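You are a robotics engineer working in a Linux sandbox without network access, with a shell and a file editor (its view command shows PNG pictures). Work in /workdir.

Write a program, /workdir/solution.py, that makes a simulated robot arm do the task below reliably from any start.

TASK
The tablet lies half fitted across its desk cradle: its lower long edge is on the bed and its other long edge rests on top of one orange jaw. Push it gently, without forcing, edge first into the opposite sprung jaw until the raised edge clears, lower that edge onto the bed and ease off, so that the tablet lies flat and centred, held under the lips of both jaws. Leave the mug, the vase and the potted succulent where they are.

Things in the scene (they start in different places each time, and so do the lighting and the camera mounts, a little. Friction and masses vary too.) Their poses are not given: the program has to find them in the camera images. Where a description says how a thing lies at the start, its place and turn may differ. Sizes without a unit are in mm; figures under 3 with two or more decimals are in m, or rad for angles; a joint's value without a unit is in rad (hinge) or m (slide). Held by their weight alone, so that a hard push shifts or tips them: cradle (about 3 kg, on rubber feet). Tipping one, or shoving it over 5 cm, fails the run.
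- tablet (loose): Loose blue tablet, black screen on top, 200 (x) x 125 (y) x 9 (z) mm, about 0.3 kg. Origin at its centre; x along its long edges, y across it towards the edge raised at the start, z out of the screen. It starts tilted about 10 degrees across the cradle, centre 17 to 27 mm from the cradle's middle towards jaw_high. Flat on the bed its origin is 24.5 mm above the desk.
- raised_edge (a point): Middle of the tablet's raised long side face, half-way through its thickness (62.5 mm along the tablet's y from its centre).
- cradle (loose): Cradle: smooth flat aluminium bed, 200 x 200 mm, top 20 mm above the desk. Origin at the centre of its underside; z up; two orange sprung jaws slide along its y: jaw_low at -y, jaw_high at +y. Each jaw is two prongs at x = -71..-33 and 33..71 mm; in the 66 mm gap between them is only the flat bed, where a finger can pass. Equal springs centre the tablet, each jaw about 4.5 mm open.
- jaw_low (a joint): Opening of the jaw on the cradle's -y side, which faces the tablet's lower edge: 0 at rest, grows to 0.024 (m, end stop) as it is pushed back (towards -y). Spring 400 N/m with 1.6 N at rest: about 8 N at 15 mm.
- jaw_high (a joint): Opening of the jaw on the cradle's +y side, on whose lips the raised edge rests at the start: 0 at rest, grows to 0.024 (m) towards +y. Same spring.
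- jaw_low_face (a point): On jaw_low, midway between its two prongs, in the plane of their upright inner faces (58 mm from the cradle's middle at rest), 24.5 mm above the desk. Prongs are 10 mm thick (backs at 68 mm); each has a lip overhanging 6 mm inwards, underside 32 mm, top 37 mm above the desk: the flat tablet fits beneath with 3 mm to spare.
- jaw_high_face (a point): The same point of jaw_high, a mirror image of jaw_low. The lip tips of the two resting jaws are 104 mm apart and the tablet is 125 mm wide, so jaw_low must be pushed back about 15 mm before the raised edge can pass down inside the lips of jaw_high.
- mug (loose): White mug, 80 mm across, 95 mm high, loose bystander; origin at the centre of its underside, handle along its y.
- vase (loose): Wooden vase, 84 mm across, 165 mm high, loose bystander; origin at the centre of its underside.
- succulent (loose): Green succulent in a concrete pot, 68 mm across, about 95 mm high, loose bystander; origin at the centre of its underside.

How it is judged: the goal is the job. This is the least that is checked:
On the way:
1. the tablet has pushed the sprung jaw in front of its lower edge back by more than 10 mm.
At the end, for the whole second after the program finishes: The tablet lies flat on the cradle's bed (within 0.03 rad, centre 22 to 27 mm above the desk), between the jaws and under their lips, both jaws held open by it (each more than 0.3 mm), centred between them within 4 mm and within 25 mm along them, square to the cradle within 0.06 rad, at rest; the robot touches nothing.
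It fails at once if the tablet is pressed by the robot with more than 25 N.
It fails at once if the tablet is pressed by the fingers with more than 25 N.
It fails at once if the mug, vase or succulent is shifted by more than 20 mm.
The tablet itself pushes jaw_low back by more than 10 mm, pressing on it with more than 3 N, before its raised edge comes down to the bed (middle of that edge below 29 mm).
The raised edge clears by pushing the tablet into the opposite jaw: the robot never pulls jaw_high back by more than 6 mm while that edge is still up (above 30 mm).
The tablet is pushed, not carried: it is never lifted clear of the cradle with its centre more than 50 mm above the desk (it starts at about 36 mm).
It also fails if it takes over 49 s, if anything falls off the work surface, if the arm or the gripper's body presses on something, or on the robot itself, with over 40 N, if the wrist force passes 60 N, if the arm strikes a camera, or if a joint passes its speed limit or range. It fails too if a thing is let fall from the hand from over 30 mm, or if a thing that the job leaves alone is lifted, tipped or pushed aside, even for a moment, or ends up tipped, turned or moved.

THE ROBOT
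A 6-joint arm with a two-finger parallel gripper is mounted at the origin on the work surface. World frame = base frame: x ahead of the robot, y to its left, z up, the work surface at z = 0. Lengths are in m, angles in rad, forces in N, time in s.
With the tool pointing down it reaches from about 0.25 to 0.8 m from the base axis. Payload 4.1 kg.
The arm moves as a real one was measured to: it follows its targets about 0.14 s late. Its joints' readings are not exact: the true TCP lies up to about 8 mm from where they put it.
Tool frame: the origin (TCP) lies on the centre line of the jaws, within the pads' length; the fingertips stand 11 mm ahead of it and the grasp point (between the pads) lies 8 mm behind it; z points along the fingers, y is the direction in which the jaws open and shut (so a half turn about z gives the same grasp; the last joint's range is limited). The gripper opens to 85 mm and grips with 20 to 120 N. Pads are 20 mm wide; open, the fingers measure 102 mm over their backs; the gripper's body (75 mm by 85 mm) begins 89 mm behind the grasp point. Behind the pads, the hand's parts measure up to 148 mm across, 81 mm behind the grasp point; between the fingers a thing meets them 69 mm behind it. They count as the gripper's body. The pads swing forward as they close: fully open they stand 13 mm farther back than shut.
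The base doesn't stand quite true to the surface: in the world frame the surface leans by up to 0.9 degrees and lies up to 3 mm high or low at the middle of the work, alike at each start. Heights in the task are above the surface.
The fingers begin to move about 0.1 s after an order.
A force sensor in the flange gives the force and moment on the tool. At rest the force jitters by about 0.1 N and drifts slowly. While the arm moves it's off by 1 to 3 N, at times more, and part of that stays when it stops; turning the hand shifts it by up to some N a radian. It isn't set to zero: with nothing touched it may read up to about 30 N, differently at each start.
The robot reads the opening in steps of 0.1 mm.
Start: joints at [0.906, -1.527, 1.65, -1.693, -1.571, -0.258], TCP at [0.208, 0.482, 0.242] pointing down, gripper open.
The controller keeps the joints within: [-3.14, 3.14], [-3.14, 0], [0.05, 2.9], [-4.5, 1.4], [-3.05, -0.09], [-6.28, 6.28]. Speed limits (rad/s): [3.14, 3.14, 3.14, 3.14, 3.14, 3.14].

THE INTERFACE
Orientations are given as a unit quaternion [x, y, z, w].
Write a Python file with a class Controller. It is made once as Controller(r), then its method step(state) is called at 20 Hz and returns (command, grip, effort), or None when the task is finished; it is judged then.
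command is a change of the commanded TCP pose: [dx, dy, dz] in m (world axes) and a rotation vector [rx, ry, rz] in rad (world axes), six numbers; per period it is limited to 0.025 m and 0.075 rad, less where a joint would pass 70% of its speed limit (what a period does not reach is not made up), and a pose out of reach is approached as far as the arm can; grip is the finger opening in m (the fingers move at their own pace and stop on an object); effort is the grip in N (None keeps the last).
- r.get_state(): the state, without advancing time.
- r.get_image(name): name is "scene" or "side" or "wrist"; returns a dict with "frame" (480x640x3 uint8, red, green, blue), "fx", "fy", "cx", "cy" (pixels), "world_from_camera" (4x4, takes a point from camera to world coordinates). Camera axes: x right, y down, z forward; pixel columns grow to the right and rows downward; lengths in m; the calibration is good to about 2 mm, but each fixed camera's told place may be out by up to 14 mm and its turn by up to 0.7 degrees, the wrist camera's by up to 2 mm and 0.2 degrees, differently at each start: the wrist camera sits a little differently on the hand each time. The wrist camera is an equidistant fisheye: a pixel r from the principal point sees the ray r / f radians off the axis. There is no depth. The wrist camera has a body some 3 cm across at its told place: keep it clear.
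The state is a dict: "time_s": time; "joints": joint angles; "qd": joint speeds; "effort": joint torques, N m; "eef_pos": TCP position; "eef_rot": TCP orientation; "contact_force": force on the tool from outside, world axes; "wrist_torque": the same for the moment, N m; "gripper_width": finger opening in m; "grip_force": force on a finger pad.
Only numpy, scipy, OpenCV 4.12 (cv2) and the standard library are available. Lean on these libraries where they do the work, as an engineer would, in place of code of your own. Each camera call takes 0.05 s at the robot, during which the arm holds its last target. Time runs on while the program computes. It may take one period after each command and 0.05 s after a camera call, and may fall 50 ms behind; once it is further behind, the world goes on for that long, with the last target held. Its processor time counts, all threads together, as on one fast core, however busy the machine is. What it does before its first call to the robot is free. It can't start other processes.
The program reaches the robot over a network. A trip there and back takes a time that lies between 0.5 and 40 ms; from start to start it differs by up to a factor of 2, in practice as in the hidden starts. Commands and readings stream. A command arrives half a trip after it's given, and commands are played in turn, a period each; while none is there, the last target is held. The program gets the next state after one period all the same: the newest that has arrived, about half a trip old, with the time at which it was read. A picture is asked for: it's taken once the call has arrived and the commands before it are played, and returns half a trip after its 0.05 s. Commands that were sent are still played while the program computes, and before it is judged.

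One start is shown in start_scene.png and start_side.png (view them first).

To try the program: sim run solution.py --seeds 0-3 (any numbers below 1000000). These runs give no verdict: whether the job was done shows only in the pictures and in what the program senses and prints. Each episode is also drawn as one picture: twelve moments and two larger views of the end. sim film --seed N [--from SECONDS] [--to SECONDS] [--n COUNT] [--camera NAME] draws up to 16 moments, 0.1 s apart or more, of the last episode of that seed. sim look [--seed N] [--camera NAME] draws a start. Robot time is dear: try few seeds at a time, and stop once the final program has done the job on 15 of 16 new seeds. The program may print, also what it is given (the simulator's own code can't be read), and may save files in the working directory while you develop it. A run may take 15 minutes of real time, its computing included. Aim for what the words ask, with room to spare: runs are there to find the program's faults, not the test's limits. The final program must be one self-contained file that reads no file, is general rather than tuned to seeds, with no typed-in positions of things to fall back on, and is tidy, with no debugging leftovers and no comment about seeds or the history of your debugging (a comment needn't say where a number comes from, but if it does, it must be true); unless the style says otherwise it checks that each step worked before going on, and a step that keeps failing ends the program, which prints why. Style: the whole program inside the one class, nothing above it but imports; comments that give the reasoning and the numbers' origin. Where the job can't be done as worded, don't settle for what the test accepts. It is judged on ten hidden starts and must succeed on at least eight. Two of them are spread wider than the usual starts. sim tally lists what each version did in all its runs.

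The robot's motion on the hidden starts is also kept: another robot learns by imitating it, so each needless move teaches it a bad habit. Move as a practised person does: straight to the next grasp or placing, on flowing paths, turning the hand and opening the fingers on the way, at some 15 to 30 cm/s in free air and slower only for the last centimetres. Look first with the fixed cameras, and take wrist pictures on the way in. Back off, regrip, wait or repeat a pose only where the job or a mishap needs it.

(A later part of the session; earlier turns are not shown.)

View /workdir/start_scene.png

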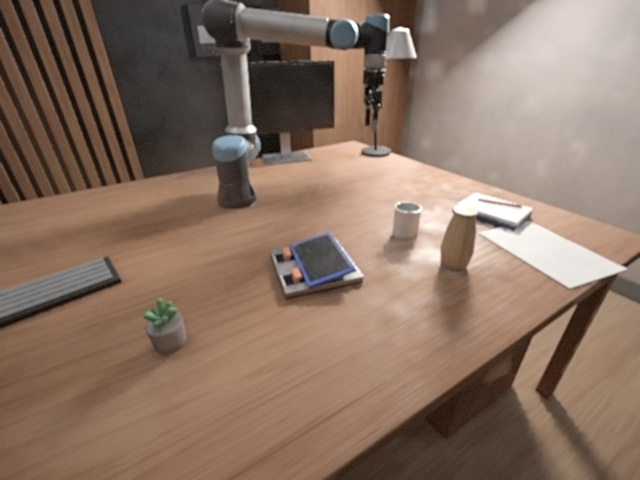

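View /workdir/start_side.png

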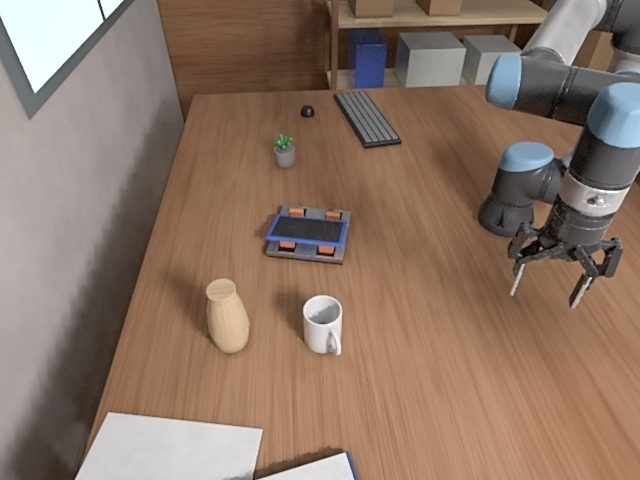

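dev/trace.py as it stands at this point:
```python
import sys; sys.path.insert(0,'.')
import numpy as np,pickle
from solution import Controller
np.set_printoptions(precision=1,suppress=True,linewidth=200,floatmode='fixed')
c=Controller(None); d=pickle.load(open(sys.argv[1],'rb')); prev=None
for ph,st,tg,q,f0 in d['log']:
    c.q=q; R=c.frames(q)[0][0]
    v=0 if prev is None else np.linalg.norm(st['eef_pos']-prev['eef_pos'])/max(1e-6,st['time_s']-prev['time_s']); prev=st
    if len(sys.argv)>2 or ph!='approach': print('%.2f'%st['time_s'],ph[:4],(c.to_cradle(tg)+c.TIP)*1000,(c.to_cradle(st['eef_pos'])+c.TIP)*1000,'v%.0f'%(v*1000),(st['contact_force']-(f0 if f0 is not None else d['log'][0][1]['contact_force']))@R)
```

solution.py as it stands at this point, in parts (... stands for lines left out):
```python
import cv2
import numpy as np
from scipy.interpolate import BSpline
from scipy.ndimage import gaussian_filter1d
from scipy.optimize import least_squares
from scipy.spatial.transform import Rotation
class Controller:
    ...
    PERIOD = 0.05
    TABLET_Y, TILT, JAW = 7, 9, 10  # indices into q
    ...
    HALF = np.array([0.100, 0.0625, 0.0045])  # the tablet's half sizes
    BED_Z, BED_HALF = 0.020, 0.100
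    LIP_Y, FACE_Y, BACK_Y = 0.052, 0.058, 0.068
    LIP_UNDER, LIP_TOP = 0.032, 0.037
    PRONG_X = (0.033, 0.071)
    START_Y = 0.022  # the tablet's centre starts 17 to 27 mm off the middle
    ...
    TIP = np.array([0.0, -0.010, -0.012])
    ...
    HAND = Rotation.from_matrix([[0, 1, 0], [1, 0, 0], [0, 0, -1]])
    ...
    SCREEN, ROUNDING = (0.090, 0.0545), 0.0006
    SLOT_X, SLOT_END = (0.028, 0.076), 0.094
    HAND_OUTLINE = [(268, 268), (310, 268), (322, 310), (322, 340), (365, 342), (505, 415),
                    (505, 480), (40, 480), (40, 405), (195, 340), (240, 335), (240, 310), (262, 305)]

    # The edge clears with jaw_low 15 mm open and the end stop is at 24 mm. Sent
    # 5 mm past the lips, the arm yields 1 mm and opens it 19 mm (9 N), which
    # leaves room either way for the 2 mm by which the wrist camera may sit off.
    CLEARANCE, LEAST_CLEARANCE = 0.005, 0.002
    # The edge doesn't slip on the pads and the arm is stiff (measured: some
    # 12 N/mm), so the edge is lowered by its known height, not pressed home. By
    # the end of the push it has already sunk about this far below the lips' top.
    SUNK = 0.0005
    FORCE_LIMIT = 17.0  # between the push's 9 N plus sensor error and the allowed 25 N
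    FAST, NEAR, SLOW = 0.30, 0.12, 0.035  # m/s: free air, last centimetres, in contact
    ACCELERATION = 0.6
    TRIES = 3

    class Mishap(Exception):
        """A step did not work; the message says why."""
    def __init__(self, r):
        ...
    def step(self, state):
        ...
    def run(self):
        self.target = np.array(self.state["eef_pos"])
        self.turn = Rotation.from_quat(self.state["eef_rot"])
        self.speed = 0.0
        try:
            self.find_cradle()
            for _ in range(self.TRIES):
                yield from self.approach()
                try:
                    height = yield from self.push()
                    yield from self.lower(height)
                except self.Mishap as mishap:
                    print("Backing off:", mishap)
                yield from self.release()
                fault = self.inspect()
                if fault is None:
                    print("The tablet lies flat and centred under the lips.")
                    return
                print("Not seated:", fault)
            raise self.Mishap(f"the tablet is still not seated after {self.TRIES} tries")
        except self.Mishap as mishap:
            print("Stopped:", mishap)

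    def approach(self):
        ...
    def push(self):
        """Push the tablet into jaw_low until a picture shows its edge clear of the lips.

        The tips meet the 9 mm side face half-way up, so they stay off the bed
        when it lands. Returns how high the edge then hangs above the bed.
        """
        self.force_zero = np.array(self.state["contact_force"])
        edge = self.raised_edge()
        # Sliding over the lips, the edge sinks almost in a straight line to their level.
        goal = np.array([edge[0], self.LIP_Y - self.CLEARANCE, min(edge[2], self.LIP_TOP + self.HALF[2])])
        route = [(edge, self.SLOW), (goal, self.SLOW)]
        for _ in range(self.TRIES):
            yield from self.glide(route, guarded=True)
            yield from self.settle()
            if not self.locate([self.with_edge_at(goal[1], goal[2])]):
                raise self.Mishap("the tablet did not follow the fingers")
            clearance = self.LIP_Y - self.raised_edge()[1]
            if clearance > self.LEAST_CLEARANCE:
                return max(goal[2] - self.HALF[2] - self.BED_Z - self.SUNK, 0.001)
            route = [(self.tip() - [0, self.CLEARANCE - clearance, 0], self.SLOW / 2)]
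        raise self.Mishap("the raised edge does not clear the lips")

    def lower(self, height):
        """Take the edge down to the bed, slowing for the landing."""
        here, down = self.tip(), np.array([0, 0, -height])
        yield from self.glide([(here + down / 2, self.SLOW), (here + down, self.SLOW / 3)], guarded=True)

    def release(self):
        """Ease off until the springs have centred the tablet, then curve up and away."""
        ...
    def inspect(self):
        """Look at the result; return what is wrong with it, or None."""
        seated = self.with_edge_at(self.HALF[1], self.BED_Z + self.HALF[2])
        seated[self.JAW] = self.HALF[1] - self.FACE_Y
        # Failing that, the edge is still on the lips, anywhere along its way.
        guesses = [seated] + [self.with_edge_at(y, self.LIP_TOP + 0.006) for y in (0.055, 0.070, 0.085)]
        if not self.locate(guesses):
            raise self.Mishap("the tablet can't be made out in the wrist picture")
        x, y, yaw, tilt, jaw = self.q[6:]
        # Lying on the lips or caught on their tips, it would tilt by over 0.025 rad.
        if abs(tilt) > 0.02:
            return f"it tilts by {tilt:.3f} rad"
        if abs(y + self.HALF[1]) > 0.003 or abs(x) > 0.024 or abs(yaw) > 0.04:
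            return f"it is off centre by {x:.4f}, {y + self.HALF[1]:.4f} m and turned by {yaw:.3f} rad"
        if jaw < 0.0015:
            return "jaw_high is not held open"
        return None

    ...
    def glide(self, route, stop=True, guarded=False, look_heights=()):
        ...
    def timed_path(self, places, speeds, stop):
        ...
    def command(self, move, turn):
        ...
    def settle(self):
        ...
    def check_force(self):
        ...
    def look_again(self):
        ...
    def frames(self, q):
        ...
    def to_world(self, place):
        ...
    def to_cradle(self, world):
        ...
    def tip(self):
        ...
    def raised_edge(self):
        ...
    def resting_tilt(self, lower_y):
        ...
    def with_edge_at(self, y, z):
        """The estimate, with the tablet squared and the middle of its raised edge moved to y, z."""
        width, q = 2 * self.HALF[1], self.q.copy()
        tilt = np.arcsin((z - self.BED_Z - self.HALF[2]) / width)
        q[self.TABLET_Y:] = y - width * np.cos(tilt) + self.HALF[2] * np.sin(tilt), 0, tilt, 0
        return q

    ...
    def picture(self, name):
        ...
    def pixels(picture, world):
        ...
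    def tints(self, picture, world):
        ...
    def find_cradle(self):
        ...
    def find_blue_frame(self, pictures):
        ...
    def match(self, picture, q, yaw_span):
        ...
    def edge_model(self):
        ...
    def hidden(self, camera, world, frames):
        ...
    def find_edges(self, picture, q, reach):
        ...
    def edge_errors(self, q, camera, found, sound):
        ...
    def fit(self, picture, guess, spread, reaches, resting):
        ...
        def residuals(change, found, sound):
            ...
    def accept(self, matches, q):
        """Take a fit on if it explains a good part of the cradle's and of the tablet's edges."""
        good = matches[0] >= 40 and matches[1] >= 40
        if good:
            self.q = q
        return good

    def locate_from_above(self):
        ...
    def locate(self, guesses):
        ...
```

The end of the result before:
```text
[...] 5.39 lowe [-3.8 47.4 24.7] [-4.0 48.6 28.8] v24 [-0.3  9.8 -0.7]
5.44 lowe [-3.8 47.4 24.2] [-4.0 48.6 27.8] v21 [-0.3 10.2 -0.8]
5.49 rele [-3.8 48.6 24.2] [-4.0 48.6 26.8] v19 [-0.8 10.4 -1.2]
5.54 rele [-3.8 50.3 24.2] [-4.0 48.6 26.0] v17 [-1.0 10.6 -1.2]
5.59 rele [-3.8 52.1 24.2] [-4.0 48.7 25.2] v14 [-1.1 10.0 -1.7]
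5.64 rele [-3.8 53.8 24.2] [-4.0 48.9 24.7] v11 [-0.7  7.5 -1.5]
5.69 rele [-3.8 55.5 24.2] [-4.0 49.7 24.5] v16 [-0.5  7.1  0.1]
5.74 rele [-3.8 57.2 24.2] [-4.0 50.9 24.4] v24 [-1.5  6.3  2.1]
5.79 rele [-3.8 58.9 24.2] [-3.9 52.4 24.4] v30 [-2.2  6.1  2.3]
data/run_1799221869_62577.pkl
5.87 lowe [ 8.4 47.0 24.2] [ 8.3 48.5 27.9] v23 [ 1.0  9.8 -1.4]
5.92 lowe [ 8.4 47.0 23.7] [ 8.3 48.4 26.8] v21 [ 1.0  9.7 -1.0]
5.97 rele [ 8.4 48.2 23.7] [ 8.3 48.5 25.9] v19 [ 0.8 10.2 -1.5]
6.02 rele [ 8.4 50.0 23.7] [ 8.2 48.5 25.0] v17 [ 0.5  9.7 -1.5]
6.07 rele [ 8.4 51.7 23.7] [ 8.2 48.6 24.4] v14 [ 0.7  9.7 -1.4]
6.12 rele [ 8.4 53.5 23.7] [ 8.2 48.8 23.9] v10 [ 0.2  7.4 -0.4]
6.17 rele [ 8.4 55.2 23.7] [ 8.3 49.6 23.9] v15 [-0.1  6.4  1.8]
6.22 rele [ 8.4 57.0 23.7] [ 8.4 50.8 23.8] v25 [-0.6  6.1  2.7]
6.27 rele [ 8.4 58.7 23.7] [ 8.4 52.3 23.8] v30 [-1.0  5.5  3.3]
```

```bash
cd /workdir; python3 - <<'E'
s=open('solution.py').read()
def rep(a,b):
    global s
    assert s.count(a)==1,a
    s=s.replace(a,b)
rep('''    # The edge doesn't slip on the pads and the arm is stiff (measured: some
    # 12 N/mm), so the edge is lowered by its known height, not pressed home. By
    # the end of the push it has already sunk about this far below the lips' top.
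    SUNK = 0.0005
''','')
rep("return max(goal[2] - self.HALF[2] - self.BED_Z - self.SUNK, 0.001)","return max(goal[2] - self.HALF[2] - self.BED_Z, 0.001)")
rep('''        """Take the edge down to the bed, slowing for the landing."""
''','''        """Take the edge down to the bed, slowing for the landing.

        The edge doesn't slip on the pads and the arm is stiff (some 12 N/mm was
        measured), so it is lowered by its known height rather than pressed home.
        """
''')
rep('''        seated[self.JAW] = self.HALF[1] - self.FACE_Y
''','')
rep('''        """The estimate, with the tablet squared and the middle of its raised edge moved to y, z."""''',
'''        """The estimate with the tablet squared, the middle of its raised edge at y, z, and jaw_high shut."""''')
rep('''                    print("The tablet lies flat and centred under the lips.")
''','''                    print(f"Seated: {1000 * (self.q[self.TABLET_Y] + self.HALF[1]):+.1f} mm off centre between "
                          f"the jaws, jaw_high {1000 * self.q[self.JAW]:.1f} mm open.")
''')
rep("        if jaw < 0.0015:\n","        if jaw < 0.0015:  # 4.5 mm when centred\n")
rep("        if abs(y + self.HALF[1]) > 0.003","        # A little inside the task's 4 mm, 25 mm and 0.06 rad.\n        if abs(y + self.HALF[1]) > 0.0035")
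rep('''        """Take a fit on if it explains a good part of the cradle's and of the tablet's edges."""
''','''        """Take a fit on if enough edge points agree; a true one has 55 or more on cradle and tablet alike."""
''')
open('solution.py','w').write(s)
E
cat > dev/f1.txt <<'E'
    def check_force(s):
        if not hasattr(s,'did') and s.tip()[1]<.068:
            s.did=1; s.speed=0.; raise s.Mishap('injected')
        super().check_force()
E
cat > dev/f2.txt <<'E'
    def lower(s,h):
        s.phase='lower'
        if not hasattr(s,'did'): s.did=1; h=.009
        yield from _C.lower(s,h)
E
cat solution.py dev/wrap.txt dev/f1.txt > dev/fault1.py; cat solution.py dev/wrap.txt dev/f2.txt > dev/fault2.py; sim run dev/fault1.py --seeds 8; sim run dev/fault2.py --seeds 9
```

```text
seed 8: ran (10.41 s)
  peaks (forces smoothed over 0.04 s; joint_speed as a share of its limit): {'wrist_N': 10.85, 'joint_speed': 0.38}
  printed:
    1.97 approach True [ 53 129   0] [466.9  13.8  -5.8 247.3  -9.8  -1.1   5.3 -40.6  -9.1 182.4   0. ] edge [ 6.4 81.5 47.1] tip [ -3.7 123.4 213.9]
    2.46 approach True [ 88 111   0] [465.8  15.1  -6.4 246.5 -11.5  -4.5   5.5 -40.1  -7.6 184.7   0. ] edge [ 6.4 81.9 47.4] tip [  8.7  91.  131.8]
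    Backing off: injected
    4.75 release True [92 97  0] [465.5  14.9  -6.1 243.4 -10.9  -4.3   6.7 -55.9   5.1 161.9   0. ] edge [ 6.  66.8 44.6] tip [ 6.7 77.  98.1]
    Not seated: it tilts by 0.162 rad
    6.59 push True [96 78 18] [465.6  15.7  -6.  247.5 -10.5  -4.1   5.7 -76.3  -0.6 136.   -0.4] edge [ 5.8 46.9 41.4] tip [ 5.9 47.8 41.3]
    8.99 release True [89 77 18] [465.8  15.2  -5.9 246.  -11.2  -2.5   6.  -63.4   1.1   8.7   3.3] edge [ 5.9 61.6 25.6] tip [ 5.9 74.9 98.4]
    Seated: -0.9 mm off centre between the jaws, jaw_high 3.3 mm open.
    /workdir/data/run_1799221998_46575.pkl
seed 8 drawn, picture: /workdir/pics/film_27_8.png
1 run
seed 9: ran (8.6 s)
  peaks (forces smoothed over 0.04 s; joint_speed as a share of its limit): {'wrist_N': 11.1, 'joint_speed': 0.33}
  printed:
    2.36 approach True [55 88  0] [691.2  12.1  -5.3 241.4 -10.2  -7.5   5.  -35.9  20.9 192.7   0. ] edge [ 2.4 85.9 48.4] tip [-20.9 157.8 211.4]
    2.85 approach True [ 78 100   0] [690.3  13.   -6.  242.6 -11.5  -7.2   4.7 -35.5  20.1 194.2   0. ] edge [ 2.3 86.3 48.5] tip [  4.3 106.1 132.8]
    5.14 push True [87 78 18] [690.1  13.7  -5.4 241.7 -10.2  -6.8   1.9 -75.3  -1.1 129.8  -0.1] edge [ 2.  48.1 40.6] tip [ 2.3 48.3 40.7]
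    7.19 release True [90 76 18] [690.2  13.5  -5.4 241.8  -9.8  -6.4   1.9 -64.2  -3.    4.9   2.9] edge [ 2.2 60.8 25.1] tip [ 2.4 74.7 98.6]
    Seated: -1.7 mm off centre between the jaws, jaw_high 2.9 mm open.
    /workdir/data/run_1799222011_69016.pkl
seed 9 drawn, picture: /workdir/pics/film_28_9.png
1 run
```

```bash
cd /workdir; sim run solution.py --seeds 100-107 | grep -v printed:
```

```text
seed 100: ran (8.96 s)
  peaks (forces smoothed over 0.04 s; joint_speed as a share of its limit): {'wrist_N': 11.94, 'joint_speed': 0.2}
    Seated: -2.1 mm off centre between the jaws, jaw_high 2.6 mm open.
seed 101: ran (9.05 s)
  peaks (forces smoothed over 0.04 s; joint_speed as a share of its limit): {'wrist_N': 12.38, 'joint_speed': 0.29}
    Seated: -1.2 mm off centre between the jaws, jaw_high 3.1 mm open.
seed 102: ran (8.76 s)
  peaks (forces smoothed over 0.04 s; joint_speed as a share of its limit): {'wrist_N': 10.28, 'joint_speed': 0.25}
    Seated: -1.2 mm off centre between the jaws, jaw_high 3.3 mm open.
seed 103: ran (8.66 s)
  peaks (forces smoothed over 0.04 s; joint_speed as a share of its limit): {'wrist_N': 16.2, 'joint_speed': 0.4}
    Seated: -0.9 mm off centre between the jaws, jaw_high 3.5 mm open.
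seed 104: ran (8.71 s)
  peaks (forces smoothed over 0.04 s; joint_speed as a share of its limit): {'wrist_N': 10.79, 'joint_speed': 0.2}
    Seated: -1.3 mm off centre between the jaws, jaw_high 3.3 mm open.
seed 105: ran (8.56 s)
  peaks (forces smoothed over 0.04 s; joint_speed as a share of its limit): {'wrist_N': 11.11, 'joint_speed': 0.3}
    Seated: -2.0 mm off centre between the jaws, jaw_high 2.3 mm open.
seed 106: ran (9.16 s)
  peaks (forces smoothed over 0.04 s; joint_speed as a share of its limit): {'wrist_N': 12.06, 'joint_speed': 0.31}
    Seated: -1.1 mm off centre between the jaws, jaw_high 3.4 mm open.
seed 107: ran (8.52 s)
  peaks (forces smoothed over 0.04 s; joint_speed as a share of its limit): {'wrist_N': 10.89, 'joint_speed': 0.33}
    Seated: -1.9 mm off centre between the jaws, jaw_high 2.6 mm open.
seed 100 drawn, picture: /workdir/pics/film_36_100.png
seed 101 drawn, picture: /workdir/pics/film_36_101.png
seed 102 drawn, picture: /workdir/pics/film_36_102.png
seed 103 drawn, picture: /workdir/pics/film_36_103.png
seed 104 drawn, picture: /workdir/pics/film_36_104.png
seed 105 drawn, picture: /workdir/pics/film_36_105.png
seed 106 drawn, picture: /workdir/pics/film_36_106.png
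seed 107 drawn, picture: /workdir/pics/film_36_107.png
8 run
```

```bash
cd /workdir; cat solution.py dev/wrap.txt > dev/logged.py; sim run dev/logged.py --seeds 103; python3 dev/trace.py $(ls -t data/run_* | head -1) | head -70
python3 -c "
import cv2,numpy as np
r=[cv2.imread(f'pics/film_36_{s}.png')[675:] for s in range(100,108)]
r=[np.hstack([a[170:350,170:430],a[170:350,690:1050]]) for a in r]
cv2.imwrite('pics/z.png',cv2.resize(np.vstack([np.hstack(r[i:i+2]) for i in range(0,8,2)]),None,fx=1.5,fy=1.5,interpolation=cv2.INTER_CUBIC))"
```

View /workdir/pics/z.png

```text
seed 103: ran (8.66 s)
  peaks (forces smoothed over 0.04 s; joint_speed as a share of its limit): {'wrist_N': 16.2, 'joint_speed': 0.4}
  printed:
    2.27 approach True [74 92  0] [ 471.5 -121.    -5.3  315.4  -23.8   -0.3    5.9  -43.     5.1  178.5    0. ] edge [ 5.3 79.2 46.6] tip [ 10.1 146.4 214.9]
    2.76 approach True [ 89 103   0] [ 471.1 -119.8   -6.4  314.7  -15.6   -1.9    6.1  -42.2    6.4  182.3    0. ] edge [ 5.3 79.9 47.1] tip [  9.2  95.2 133. ]
    4.85 push True [92 78 18] [ 471.1 -118.5   -6.4  315.5  -13.4   -1.     4.7  -77.1   -2.4  125.5   -0. ] edge [ 5.  46.4 40.1] tip [ 4.9 47.6 41. ]
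    7.24 release True [93 76 18] [ 471.1 -119.2   -6.6  315.   -13.5   -1.4    4.8  -63.4   -1.8    7.3    3.5] edge [ 5.  61.5 25.4] tip [ 5.3 74.9 98.7]
    Seated: -0.9 mm off centre between the jaws, jaw_high 3.5 mm open.
    /workdir/data/run_1799222064_47107.pkl
seed 103 drawn, picture: /workdir/pics/film_37_103.png
1 run
3.50 push [ 5.5 83.9 47.2] [ 5.6 91.2 50.4] v49 [0.0 0.0 0.0]
3.55 push [ 5.5 82.2 47.0] [ 5.6 89.7 49.0] v41 [-0.0  0.1  0.7]
3.60 push [ 5.5 80.5 46.8] [ 5.6 88.1 48.2] v36 [0.0 0.0 1.2]
3.65 push [ 5.5 78.7 46.6] [ 5.6 86.4 47.7] v35 [0.4 0.2 1.4]
3.70 push [ 5.4 77.0 46.3] [ 5.5 84.7 47.4] v35 [-0.3  0.3  0.8]
3.75 push [ 5.4 75.3 46.1] [ 5.5 82.9 47.1] v35 [0.3 0.1 0.7]
3.80 push [ 5.4 73.6 45.8] [ 5.5 81.2 46.9] v34 [0.9 0.1 0.4]
3.85 push [ 5.4 71.8 45.6] [ 5.5 79.5 46.6] v35 [ 0.5 -0.1  1.0]
3.90 push [ 5.4 70.1 45.3] [ 5.5 77.8 46.4] v35 [0.1 0.6 0.1]
3.95 push [ 5.4 68.4 45.0] [ 5.4 76.1 46.1] v35 [ 0.7 -0.3  0.1]
4.00 push [ 5.4 66.7 44.7] [ 5.4 74.3 45.9] v35 [0.0 0.3 0.1]
4.05 push [ 5.4 64.9 44.5] [ 5.4 72.6 45.6] v35 [-0.6  0.6 -0.4]
4.10 push [ 5.4 63.2 44.2] [ 5.4 70.9 45.4] v35 [-0.5  1.0 -0.1]
4.15 push [ 5.4 61.5 43.9] [ 5.4 69.2 45.1] v35 [-0.1  0.3  0.7]
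4.20 push [ 5.4 59.8 43.6] [ 5.4 67.5 44.8] v34 [-0.2  3.1  0.5]
4.25 push [ 5.4 58.0 43.4] [ 5.4 65.9 44.5] v32 [0.5 3.4 1.2]
4.30 push [ 5.4 56.3 43.1] [ 5.4 64.3 44.2] v33 [-0.1  4.6  1.2]
4.35 push [ 5.4 54.6 42.8] [ 5.4 62.7 43.9] v33 [-0.5  4.9  1.5]
4.40 push [ 5.4 52.9 42.5] [ 5.4 61.0 43.6] v33 [-0.4  5.3  2.0]
4.45 push [ 5.4 51.2 42.2] [ 5.4 59.4 43.3] v33 [0.1 6.3 2.2]
4.50 push [ 5.3 49.4 41.9] [ 5.4 57.7 43.0] v33 [0.1 6.4 1.9]
4.55 push [ 5.3 47.7 41.6] [ 5.4 56.1 42.7] v34 [-0.1  7.7  2.6]
4.60 push [ 5.3 47.0 41.5] [ 5.4 54.4 42.4] v33 [-0.5  8.3  3.7]
4.65 push [ 5.3 47.0 41.5] [ 5.4 52.8 42.1] v34 [0.1 8.7 1.0]
4.70 push [ 5.3 47.0 41.5] [ 5.3 51.3 41.7] v31 [0.8 8.8 0.0]
4.75 push [ 5.3 47.0 41.5] [ 5.3 50.0 41.4] v27 [0.9 9.3 0.2]
4.80 push [ 5.3 47.0 41.5] [ 5.3 49.2 41.2] v17 [0.8 9.9 0.2]
4.85 lowe [ 4.9 45.9 40.6] [ 4.9 47.6 41.0] v9 [ 1.1 10.3  0.4]
4.99 lowe [ 4.9 45.9 38.8] [ 4.9 47.3 40.9] v3 [ 1.0 10.2  0.4]
5.04 lowe [ 4.9 45.9 37.0] [ 4.9 47.2 40.9] v1 [ 0.8 10.1  0.5]
5.09 lowe [ 4.9 45.9 35.3] [ 4.9 47.2 40.6] v5 [ 0.5 10.1  0.8]
5.14 lowe [ 4.9 45.9 33.7] [ 4.9 47.2 39.8] v16 [ 0.1 10.2  0.5]
5.19 lowe [ 4.9 45.9 32.2] [ 4.9 47.2 38.6] v25 [ 1.1 10.3  1.0]
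5.24 lowe [ 4.9 45.9 30.8] [ 4.9 47.3 37.1] v30 [ 1.1 10.8  0.4]
5.29 lowe [ 4.9 45.9 29.5] [ 4.9 47.3 35.5] v32 [ 1.4 10.3  0.3]
5.34 lowe [ 4.9 45.9 28.4] [ 4.9 47.3 33.9] v31 [ 0.7 10.7  0.6]
5.39 lowe [ 4.9 45.9 27.3] [ 4.9 47.3 32.4] v30 [ 0.3 11.1  0.2]
5.44 lowe [ 4.9 45.9 26.4] [ 4.9 47.3 31.0] v29 [ 0.8 11.2  0.2]
5.49 lowe [ 4.9 45.9 25.6] [ 4.8 47.3 29.7] v27 [ 0.9 11.0  0.0]
5.54 lowe [ 4.9 45.9 24.9] [ 4.8 47.3 28.5] v24 [ 0.8 10.7 -0.3]
5.59 lowe [ 4.9 45.9 24.4] [ 4.8 47.3 27.4] v22 [ 1.4 10.6 -0.7]
5.64 rele [ 4.9 47.1 24.4] [ 4.8 47.4 26.4] v20 [ 1.1 10.3 -0.8]
5.69 rele [ 4.9 48.9 24.4] [ 4.8 47.4 25.5] v17 [ 0.7 10.9 -0.4]
5.74 rele [ 4.9 50.7 24.4] [ 5.0 47.3 25.0] v11 [-2.4 13.5 13.0]
5.79 rele [ 4.9 52.4 24.4] [ 5.1 47.5 24.8] v6 [-1.7  9.8 10.1]
5.84 rele [ 4.9 54.2 24.4] [ 5.1 48.0 24.6] v10 [-1.0  6.9  7.3]
5.89 rele [ 4.9 55.9 24.4] [ 5.1 49.2 24.5] v24 [-1.1  6.7  7.0]
5.94 rele [ 4.9 57.7 24.4] [ 5.1 50.7 24.5] v30 [-0.9  6.4  7.1]
5.99 rele [ 4.9 59.5 24.4] [ 5.1 52.3 24.4] v32 [-0.7  5.2  5.8]
6.04 rele [ 4.9 61.2 24.4] [ 5.1 53.9 24.4] v33 [-0.4  4.4  5.3]
6.09 rele [ 4.9 63.0 24.4] [ 5.1 55.6 24.4] v34 [-0.3  4.1  4.7]
6.14 rele [ 4.9 64.7 24.4] [ 5.1 57.3 24.4] v34 [-0.3  3.6  4.7]
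6.19 rele [ 4.9 66.5 24.4] [ 5.1 59.1 24.4] v34 [-0.6  3.0  4.0]
6.24 rele [ 4.9 68.2 24.4] [ 5.0 60.7 24.4] v33 [-0.0  0.7  1.6]
6.29 rele [ 4.9 70.0 24.7] [ 5.0 62.3 24.4] v33 [-0.3  0.2  0.5]
6.34 rele [ 4.9 71.5 25.9] [ 5.0 64.0 24.4] v34 [ 0.2 -0.3 -0.0]
6.39 rele [ 4.9 72.7 28.1] [ 4.9 65.8 24.4] v35 [ 0.2 -0.3 -0.1]
6.44 rele [ 4.9 73.4 31.3] [ 4.9 67.5 24.5] v35 [0.3 0.0 0.1]
6.49 rele [ 4.9 73.8 35.5] [ 4.9 69.2 25.0] v35 [0.5 0.0 0.0]
6.54 rele [ 4.9 74.0 40.7] [ 4.9 70.7 26.1] v38 [-0.2 -0.3 -0.2]
6.59 rele [ 4.9 74.2 47.0] [ 4.8 71.9 28.0] v46 [-0.7 -0.6 -0.6]
6.64 rele [ 4.9 74.3 54.4] [ 4.8 72.8 30.9] v60 [-0.1 -0.3  0.1]
6.69 rele [ 4.9 74.4 63.1] [ 4.8 73.4 34.7] v77 [-0.6 -0.7 -0.4]
6.74 rele [ 4.9 74.4 72.7] [ 4.9 73.8 39.5] v97 [-0.5 -0.7  0.4]
6.79 rele [ 4.9 74.5 81.0] [ 4.9 74.0 45.4] v118 [-0.3 -0.5 -0.0]
6.84 rele [ 4.9 74.5 87.9] [ 4.9 74.2 52.4] v140 [-0.7  0.2  0.4]
6.89 rele [ 4.9 74.5 93.2] [ 5.0 74.2 60.5] v161 [ 0.1 -0.0 -0.1]
6.94 rele [ 4.9 74.5 96.9] [ 5.1 74.2 68.9] v169 [ 0.2 -0.3 -0.6]
6.99 rele [ 4.9 74.5 99.2] [ 5.2 74.2 76.9] v160 [0.1 0.1 0.6]
7.04 rele [  4.9  74.5 100.0] [ 5.2 74.2 83.9] v140 [-0.3 -0.6  1.3]
```

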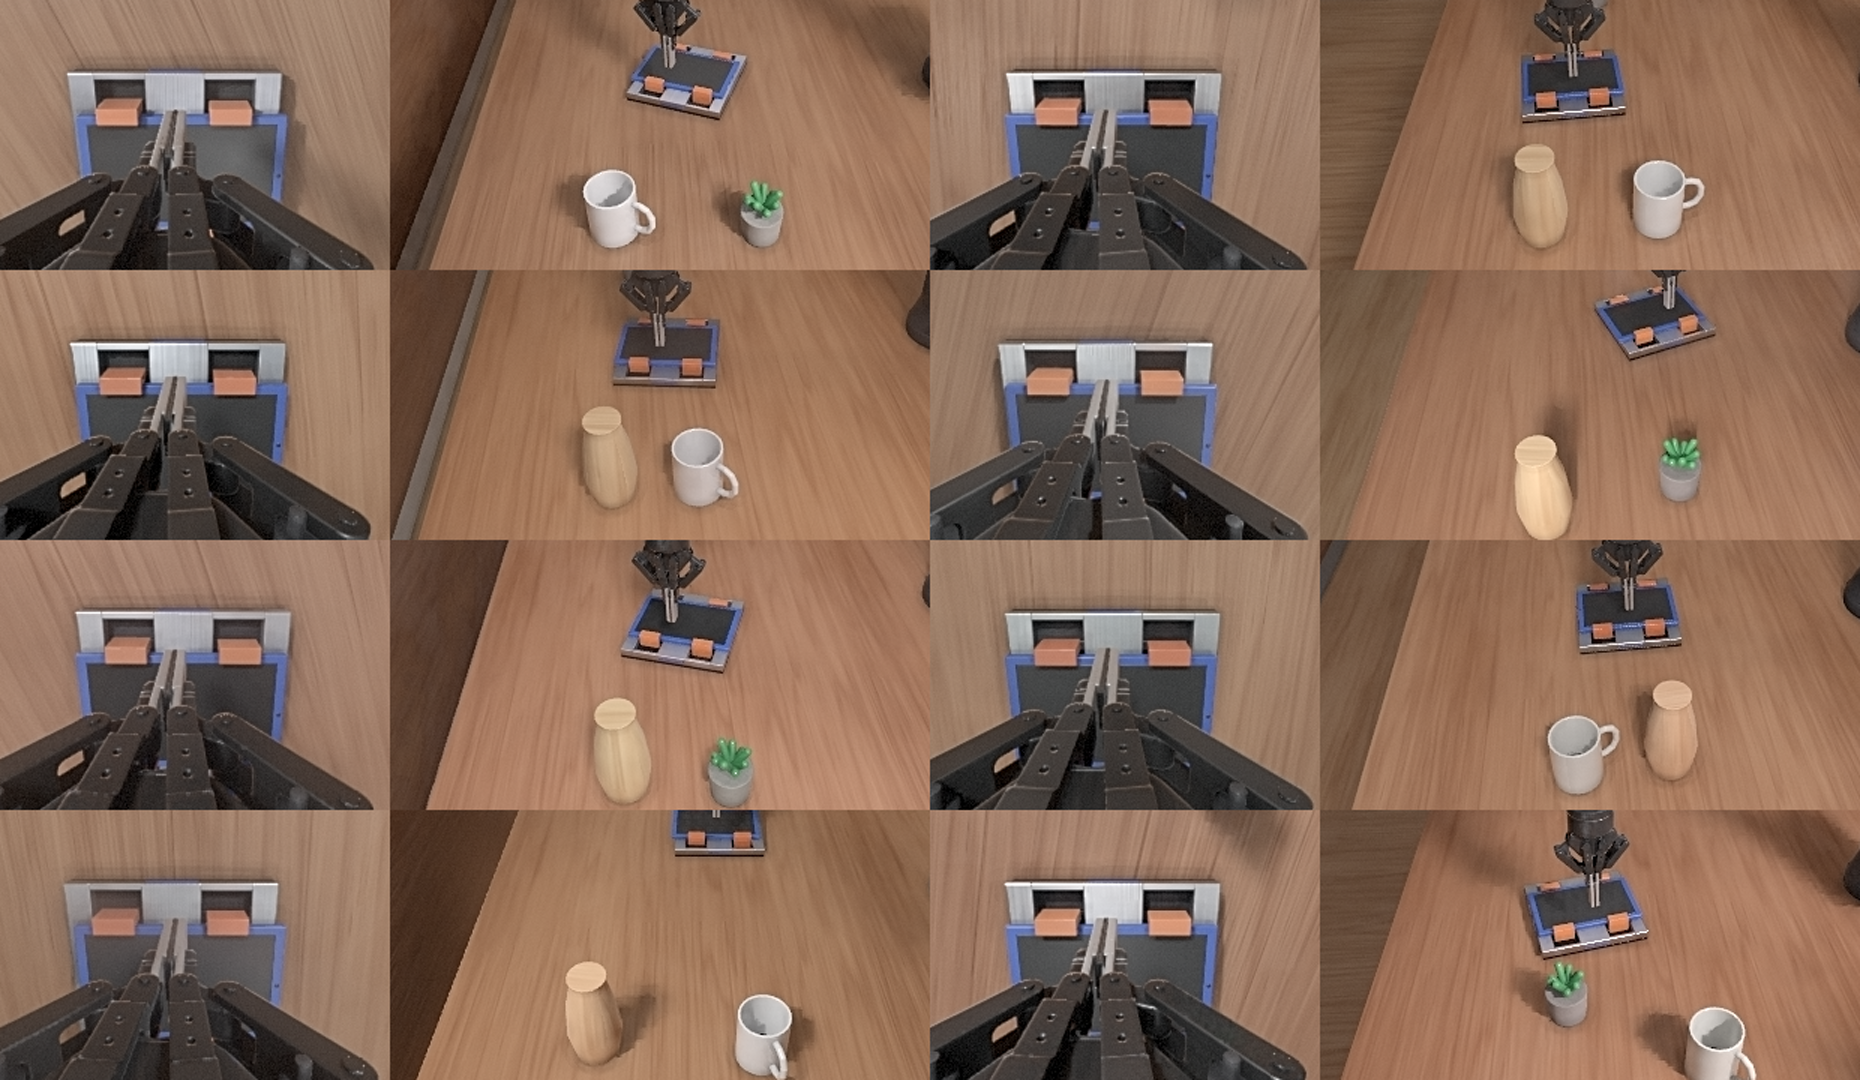

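```bash
cd /workdir; python3 - <<'E'
s=open('solution.py').read()
def rep(a,b):
    global s
    assert s.count(a)==1,a
    s=s.replace(a,b)
rep('''    FORCE_LIMIT =''','''    SUNK = 0.0005  # the push slopes down, so past the lips the edge sinks at least this far
    FORCE_LIMIT =''')
rep("return max(goal[2] - self.HALF[2] - self.BED_Z, 0.001)","return max(goal[2] - self.HALF[2] - self.BED_Z - self.SUNK, 0.001)")
rep('''        """Take a fit on if enough edge points agree; a true one has 55 or more on cradle and tablet alike."""
''','''        """Take a fit on if enough edge points agree; true fits were seen to have over 50 per body."""
''')
open('solution.py','w').write(s)
E
sim run solution.py --seeds 200-207 | grep -v 'printed:\|drawn'
```

```text
seed 200: ran (8.85 s)
  peaks (forces smoothed over 0.04 s; joint_speed as a share of its limit): {'wrist_N': 10.37, 'joint_speed': 0.22}
    Seated: -1.2 mm off centre between the jaws, jaw_high 3.3 mm open.
seed 201: ran (8.62 s)
  peaks (forces smoothed over 0.04 s; joint_speed as a share of its limit): {'wrist_N': 10.43, 'joint_speed': 0.29}
    Seated: -1.2 mm off centre between the jaws, jaw_high 3.3 mm open.
seed 202: ran (8.75 s)
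  peaks (forces smoothed over 0.04 s; joint_speed as a share of its limit): {'wrist_N': 11.41, 'joint_speed': 0.34}
    Seated: -1.6 mm off centre between the jaws, jaw_high 2.7 mm open.
seed 203: ran (8.87 s)
  peaks (forces smoothed over 0.04 s; joint_speed as a share of its limit): {'wrist_N': 10.57, 'joint_speed': 0.24}
    Seated: -0.9 mm off centre between the jaws, jaw_high 3.6 mm open.
seed 204: ran (8.41 s)
  peaks (forces smoothed over 0.04 s; joint_speed as a share of its limit): {'wrist_N': 10.93, 'joint_speed': 0.22}
    Seated: -1.4 mm off centre between the jaws, jaw_high 3.4 mm open.
seed 205: ran (8.67 s)
  peaks (forces smoothed over 0.04 s; joint_speed as a share of its limit): {'wrist_N': 9.98, 'joint_speed': 0.21}
    Seated: -1.5 mm off centre between the jaws, jaw_high 3.0 mm open.
seed 206: ran (8.71 s)
  peaks (forces smoothed over 0.04 s; joint_speed as a share of its limit): {'wrist_N': 10.49, 'joint_speed': 0.25}
    Seated: -1.4 mm off centre between the jaws, jaw_high 3.2 mm open.
seed 207: ran (8.76 s)
  peaks (forces smoothed over 0.04 s; joint_speed as a share of its limit): {'wrist_N': 10.01, 'joint_speed': 0.31}
    Seated: -0.9 mm off centre between the jaws, jaw_high 3.6 mm open.
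8 run
```

```bash
cd /workdir; sim run solution.py --seeds 208-215 | grep -v 'printed:\|drawn'; sim tally | tail -20
python3 -c "
import cv2,numpy as np,glob
r=[cv2.imread(glob.glob(f'pics/film_*_{s}.png')[0])[675:] for s in range(200,216)]
r=[np.hstack([a[190:330,190:410],cv2.resize(a[110:390,660:1060],(200,140),interpolation=cv2.INTER_AREA)]) for a in r]
cv2.imwrite('pics/z.png',cv2.resize(np.vstack([np.hstack(r[i:i+4]) for i in range(0,16,4)]),None,fx=1.2,fy=1.2,interpolation=cv2.INTER_CUBIC))"; sim film --seed 208 --from 2 --to 7.5 --n 12 --camera side; awk 'length>120' solution.py | wc -l
```

View /workdir/pics/z.png

```bash
cd /workdir; sed -n 1,185p solution.py
```

```text
seed 208: ran (8.91 s)
  peaks (forces smoothed over 0.04 s; joint_speed as a share of its limit): {'wrist_N': 10.38, 'joint_speed': 0.27}
    Seated: -1.8 mm off centre between the jaws, jaw_high 2.8 mm open.
seed 209: ran (8.76 s)
  peaks (forces smoothed over 0.04 s; joint_speed as a share of its limit): {'wrist_N': 10.56, 'joint_speed': 0.19}
    Seated: -1.0 mm off centre between the jaws, jaw_high 4.0 mm open.
seed 210: ran (8.29 s)
  peaks (forces smoothed over 0.04 s; joint_speed as a share of its limit): {'wrist_N': 11.27, 'joint_speed': 0.33}
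    Seated: -1.0 mm off centre between the jaws, jaw_high 3.3 mm open.
seed 211: ran (9.06 s)
  peaks (forces smoothed over 0.04 s; joint_speed as a share of its limit): {'wrist_N': 10.23, 'joint_speed': 0.33}
    Seated: -0.9 mm off centre between the jaws, jaw_high 3.4 mm open.
seed 212: ran (8.86 s)
  peaks (forces smoothed over 0.04 s; joint_speed as a share of its limit): {'wrist_N': 14.67, 'joint_speed': 0.38}
    Seated: -1.2 mm off centre between the jaws, jaw_high 3.5 mm open.
seed 213: ran (9.25 s)
  peaks (forces smoothed over 0.04 s; joint_speed as a share of its limit): {'wrist_N': 10.52, 'joint_speed': 0.25}
    Seated: -1.0 mm off centre between the jaws, jaw_high 3.2 mm open.
seed 214: ran (9.05 s)
  peaks (forces smoothed over 0.04 s; joint_speed as a share of its limit): {'wrist_N': 10.79, 'joint_speed': 0.37}
    Seated: -1.8 mm off centre between the jaws, jaw_high 2.9 mm open.
seed 215: ran (9.07 s)
  peaks (forces smoothed over 0.04 s; joint_speed as a share of its limit): {'wrist_N': 10.46, 'joint_speed': 0.37}
    Seated: -1.4 mm off centre between the jaws, jaw_high 3.3 mm open.
8 run
version 1, dev/cap.py: 2 runs, on seeds 0-1; peak wrist force 0 N, highest fall 0 mm, largest shift of a thing to be left alone 0 mm
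version 2, dev/cap.py: 14 runs, on seeds 2-15; peak wrist force 0 N, highest fall 0 mm, largest shift of a thing to be left alone 0 mm
version 3, dev/fly.py: 2 runs, on seeds 0-1; peak wrist force 2 N, highest fall 0 mm, largest shift of a thing to be left alone 0 mm
version 4, dev/logged.py: 2 runs, on seeds 0-1; peak wrist force 15 N, highest fall 0 mm, largest shift of a thing to be left alone 0 mm
version 5, dev/logged.py: 6 runs, on seeds 2-7; peak wrist force 11 N, highest fall 0 mm, largest shift of a thing to be left alone 0 mm
version 6, dev/fault1.py: 1 runs, on seeds 8; peak wrist force 11 N, highest fall 0 mm, largest shift of a thing to be left alone 0 mm
version 7, dev/fault2.py: 1 runs, on seeds 9; peak wrist force 11 N, highest fall 0 mm, largest shift of a thing to be left alone 0 mm
version 8, solution.py: 8 runs, on seeds 100-107; peak wrist force 16 N, highest fall 0 mm, largest shift of a thing to be left alone 0 mm
version 9, dev/logged.py: 1 runs, on seeds 103; peak wrist force 16 N, highest fall 0 mm, largest shift of a thing to be left alone 0 mm
version 10, solution.py as it stands: 16 runs, on seeds 200-215; peak wrist force 15 N, highest fall 0 mm, largest shift of a thing to be left alone 0 mm
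picture: /workdir/pics/part_0_208.png
0
```

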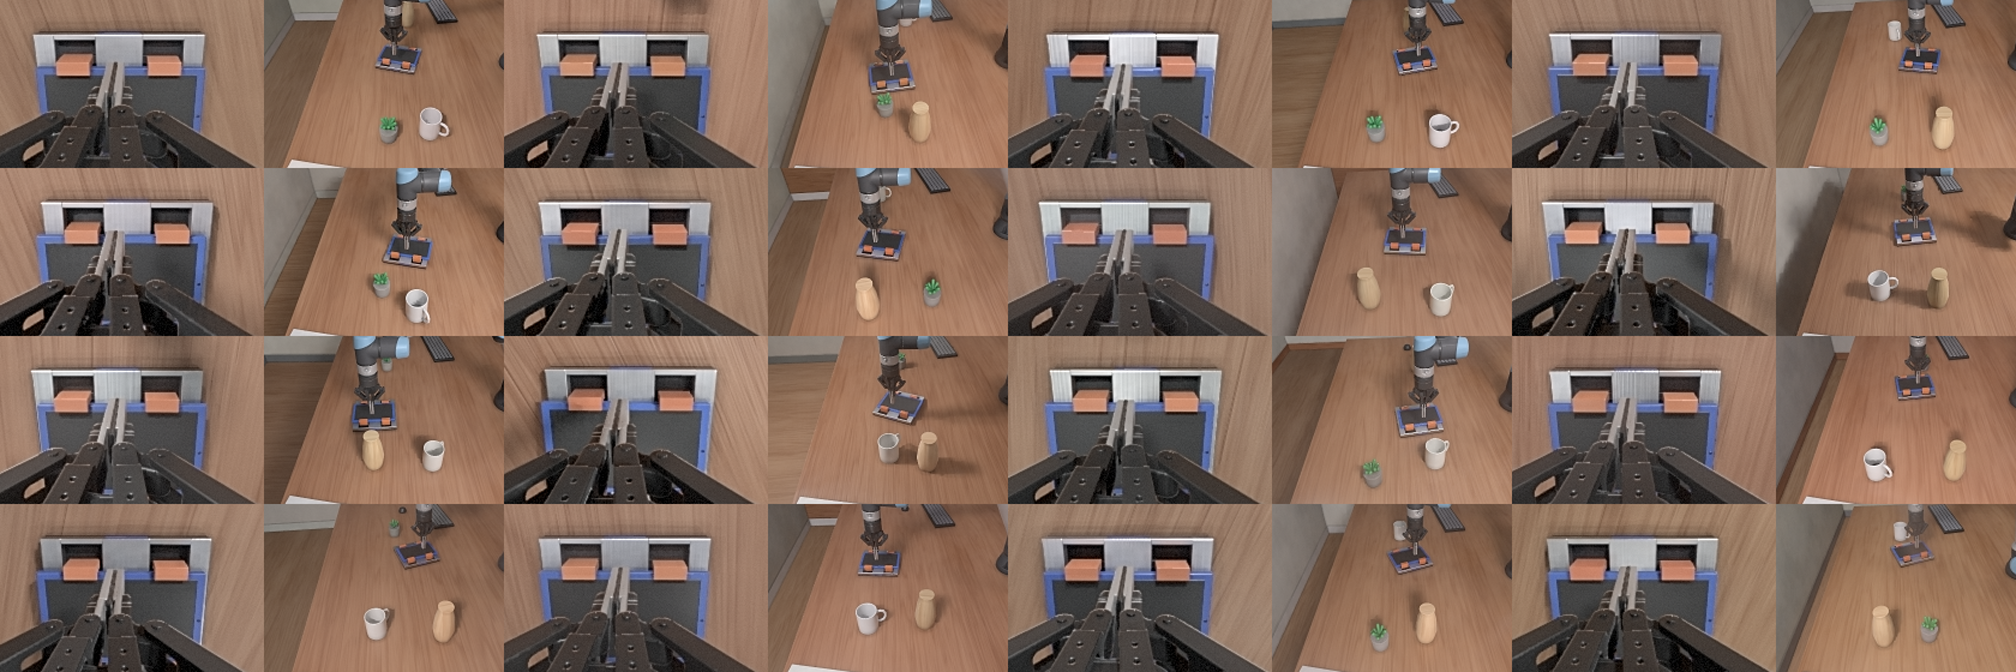

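```text
import cv2
import numpy as np
from scipy.interpolate import BSpline
from scipy.ndimage import gaussian_filter1d
from scipy.optimize import least_squares
from scipy.spatial.transform import Rotation


class Controller:
    """Seats the tablet in its cradle with one stroke of the shut fingertips.

    The fixed cameras find the cradle to a centimetre or two. Wrist pictures on
    the way in refine that to a millimetre; the camera rides on the hand, so the
    arm's own error of up to 8 mm cancels. The fingertips then push the raised
    edge past the lips of jaw_high, take it down to the bed (the spring's 9 N
    presses it on to them, so friction carries it) and ease off.

    Places are given in the cradle's frame unless called "world". The estimate q
    holds the cradle's world x, y, z, yaw, roll and pitch; the x and y of the
    middle of the tablet's lower edge on the bed, its yaw and its tilt; and the
    opening of jaw_high.
    """

    PERIOD = 0.05
    TABLET_Y, TILT, JAW = 7, 9, 10  # indices into q

    # Sizes from the task's description.
    HALF = np.array([0.100, 0.0625, 0.0045])  # the tablet's half sizes
    BED_Z, BED_HALF = 0.020, 0.100
    LIP_Y, FACE_Y, BACK_Y = 0.052, 0.058, 0.068
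    LIP_UNDER, LIP_TOP = 0.032, 0.037
    PRONG_X = (0.033, 0.071)
    START_Y = 0.022  # the tablet's centre starts 17 to 27 mm off the middle
    # From the TCP to the fingertips' leading edge: half a pad's width towards
    # jaw_low and 12 mm down (described as 11, measured by touching the bed).
    # Pushing with the pads' sides loads the fingers in their stiff direction.
    TIP = np.array([0.0, -0.010, -0.012])
    # The hand points down with its x along the cradle's y, so that the camera
    # follows behind the fingers and sees the raised edge and jaw_high.
    HAND = Rotation.from_matrix([[0, 1, 0], [1, 0, 0], [0, 0, -1]])

    # Measured in wrist pictures: the screen's half sizes, how much narrower the
    # tablet's rounded rim looks than it is, the black slots in which the prongs
    # slide, and the shut hand's outline in pixels, with margin.
    SCREEN, ROUNDING = (0.090, 0.0545), 0.0006
    SLOT_X, SLOT_END = (0.028, 0.076), 0.094
    HAND_OUTLINE = [(268, 268), (310, 268), (322, 310), (322, 340), (365, 342), (505, 415),
                    (505, 480), (40, 480), (40, 405), (195, 340), (240, 335), (240, 310), (262, 305)]

    # The edge clears with jaw_low 15 mm open and the end stop is at 24 mm. Sent
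    # 5 mm past the lips, the arm yields 1 mm and opens it 19 mm (9 N), which
    # leaves room either way for the 2 mm by which the wrist camera may sit off.
    CLEARANCE, LEAST_CLEARANCE = 0.005, 0.002
    SUNK = 0.0005  # the push slopes down, so past the lips the edge sinks at least this far
    FORCE_LIMIT = 17.0  # between the push's 9 N plus sensor error and the allowed 25 N
    FAST, NEAR, SLOW = 0.30, 0.12, 0.035  # m/s: free air, last centimetres, in contact
    ACCELERATION = 0.6
    TRIES = 3

    class Mishap(Exception):
        """A step did not work; the message says why."""

    def __init__(self, r):
        self.robot = r
        self.edges = self.edge_model()
        self.unmasked = np.ones((480, 640), np.uint8)
        cv2.fillPoly(self.unmasked, [np.array(self.HAND_OUTLINE)], 0)
        self.job = self.run()

    def step(self, state):
        self.state = state
        command = next(self.job, None)
        return None if command is None else (command, 0.0, 20.0)

    # ------------------------------------------------------------------ the job

    def run(self):
        self.target = np.array(self.state["eef_pos"])
        self.turn = Rotation.from_quat(self.state["eef_rot"])
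        self.speed = 0.0
        try:
            self.find_cradle()
            for _ in range(self.TRIES):
                yield from self.approach()
                try:
                    height = yield from self.push()
                    yield from self.lower(height)
                except self.Mishap as mishap:
                    print("Backing off:", mishap)
                yield from self.release()
                fault = self.inspect()
                if fault is None:
                    print(f"Seated: {1000 * (self.q[self.TABLET_Y] + self.HALF[1]):+.1f} mm off centre between "
                          f"the jaws, jaw_high {1000 * self.q[self.JAW]:.1f} mm open.")
                    return
                print("Not seated:", fault)
            raise self.Mishap(f"the tablet is still not seated after {self.TRIES} tries")
        except self.Mishap as mishap:
            print("Stopped:", mishap)

    def approach(self):
        """Sweep over the bystanders, come down behind the raised edge and curve in towards it."""
        edge = self.raised_edge()
        here = self.tip()
        corner = edge + [0, 0.014, 0]
        above = np.r_[corner[:2], here[2]]
        route = [(corner + [0, 0, 0.015], self.NEAR), (corner, self.SLOW),
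                 (edge + [0, 0.006, 0], self.SLOW)]
        if here[2] - edge[2] > 0.1:
            # The tips start 65 mm above the vase's top, and keep above it until
            # they are within some 2 cm of the place where they come down.
            route = [(0.3 * above + 0.7 * here, self.FAST), (above, self.FAST)] + route
        # One picture from where the whole tablet shows, one from close by.
        yield from self.glide(route, stop=False, look_heights=[0.135, 0.060])

    def push(self):
        """Push the tablet into jaw_low until a picture shows its edge clear of the lips.

        The tips meet the 9 mm side face half-way up, so they stay off the bed
        when it lands. Returns how high the edge then hangs above the bed.
        """
        self.force_zero = np.array(self.state["contact_force"])
        edge = self.raised_edge()
        # Sliding over the lips, the edge sinks almost in a straight line to their level.
        goal = np.array([edge[0], self.LIP_Y - self.CLEARANCE, min(edge[2], self.LIP_TOP + self.HALF[2])])
        route = [(edge, self.SLOW), (goal, self.SLOW)]
        for _ in range(self.TRIES):
            yield from self.glide(route, guarded=True)
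            yield from self.settle()
            if not self.locate([self.with_edge_at(goal[1], goal[2])]):
                raise self.Mishap("the tablet did not follow the fingers")
            clearance = self.LIP_Y - self.raised_edge()[1]
            if clearance > self.LEAST_CLEARANCE:
                return max(goal[2] - self.HALF[2] - self.BED_Z - self.SUNK, 0.001)
            route = [(self.tip() - [0, self.CLEARANCE - clearance, 0], self.SLOW / 2)]
        raise self.Mishap("the raised edge does not clear the lips")

    def lower(self, height):
        """Take the edge down to the bed, slowing for the landing.

        The edge doesn't slip on the pads and the arm is stiff (some 12 N/mm was
        measured), so it is lowered by its known height rather than pressed home.
        """
        here, down = self.tip(), np.array([0, 0, -height])
        yield from self.glide([(here + down / 2, self.SLOW), (here + down, self.SLOW / 3)], guarded=True)

    def release(self):
        """Ease off until the springs have centred the tablet, then curve up and away."""
        x, y, z = self.tip()
        free = max(y, self.HALF[1] + 0.002)  # centred, the tablet's edge is at its half width
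        yield from self.glide([([x, free, z], self.SLOW), ([x, free + 0.008, z], self.SLOW),
                               ([x, free + 0.010, z + 0.015], self.NEAR),
                               ([x, free + 0.010, 0.100], self.FAST)])
        yield from self.settle()

    def inspect(self):
        """Look at the result; return what is wrong with it, or None."""
        seated = self.with_edge_at(self.HALF[1], self.BED_Z + self.HALF[2])
        # Failing that, the edge is still on the lips, anywhere along its way.
        guesses = [seated] + [self.with_edge_at(y, self.LIP_TOP + 0.006) for y in (0.055, 0.070, 0.085)]
        if not self.locate(guesses):
            raise self.Mishap("the tablet can't be made out in the wrist picture")
        x, y, yaw, tilt, jaw = self.q[6:]
        # Lying on the lips or caught on their tips, it would tilt by over 0.025 rad.
        if abs(tilt) > 0.02:
            return f"it tilts by {tilt:.3f} rad"
        # A little inside the task's 4 mm, 25 mm and 0.06 rad.
        if abs(y + self.HALF[1]) > 0.0035 or abs(x) > 0.024 or abs(yaw) > 0.04:
            return f"it is off centre by {x:.4f}, {y + self.HALF[1]:.4f} m and turned by {yaw:.3f} rad"
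        if jaw < 0.0015:  # 4.5 mm when centred
            return "jaw_high is not held open"
        return None

    # ------------------------------------------------------------------- motion

    def glide(self, route, stop=True, guarded=False, look_heights=()):
        """Move the fingertips along a route of (place, speed), squaring the hand to the cradle.

        At each of look_heights above the raised edge a wrist picture renews the
        estimate, and the rest of the path drifts over to follow it.
        """
        places = [self.target] + [self.to_world(np.asarray(p) - self.TIP) for p, _ in route]
        path = self.timed_path(places, [route[0][1]] + [v for _, v in route], stop)
        planned_edge = self.to_world(self.raised_edge())
        heights = [h for h in look_heights if h < self.tip()[2] - self.raised_edge()[2]]
```

View /workdir/pics/part_0_208.png

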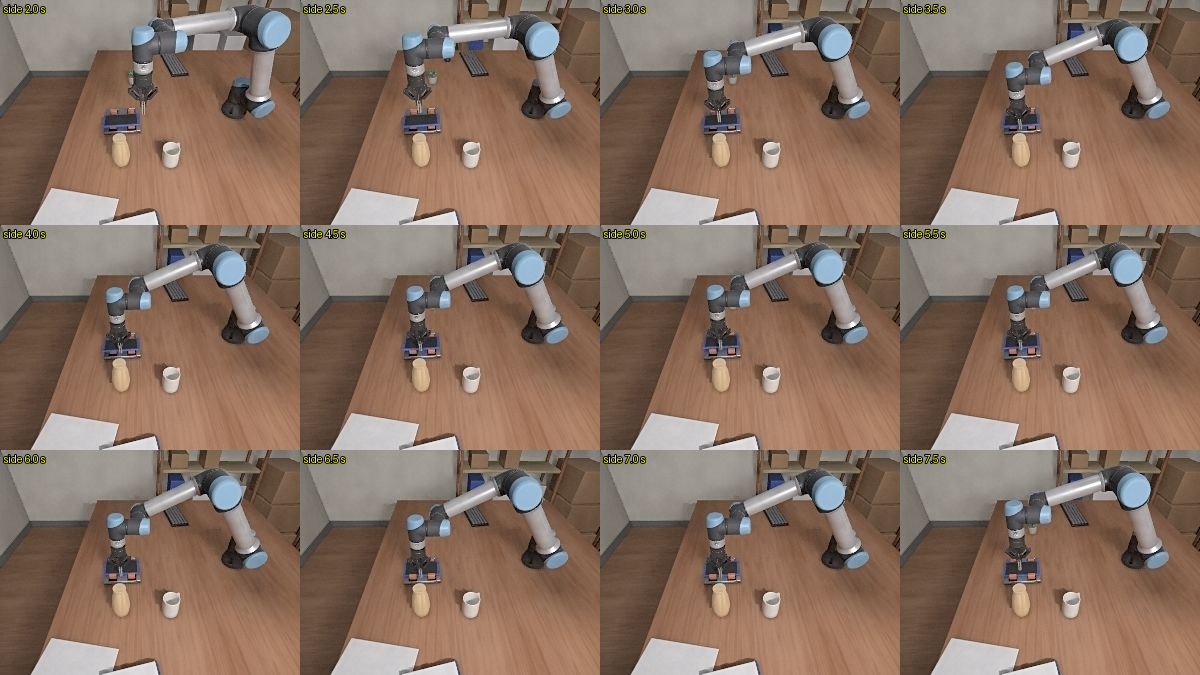

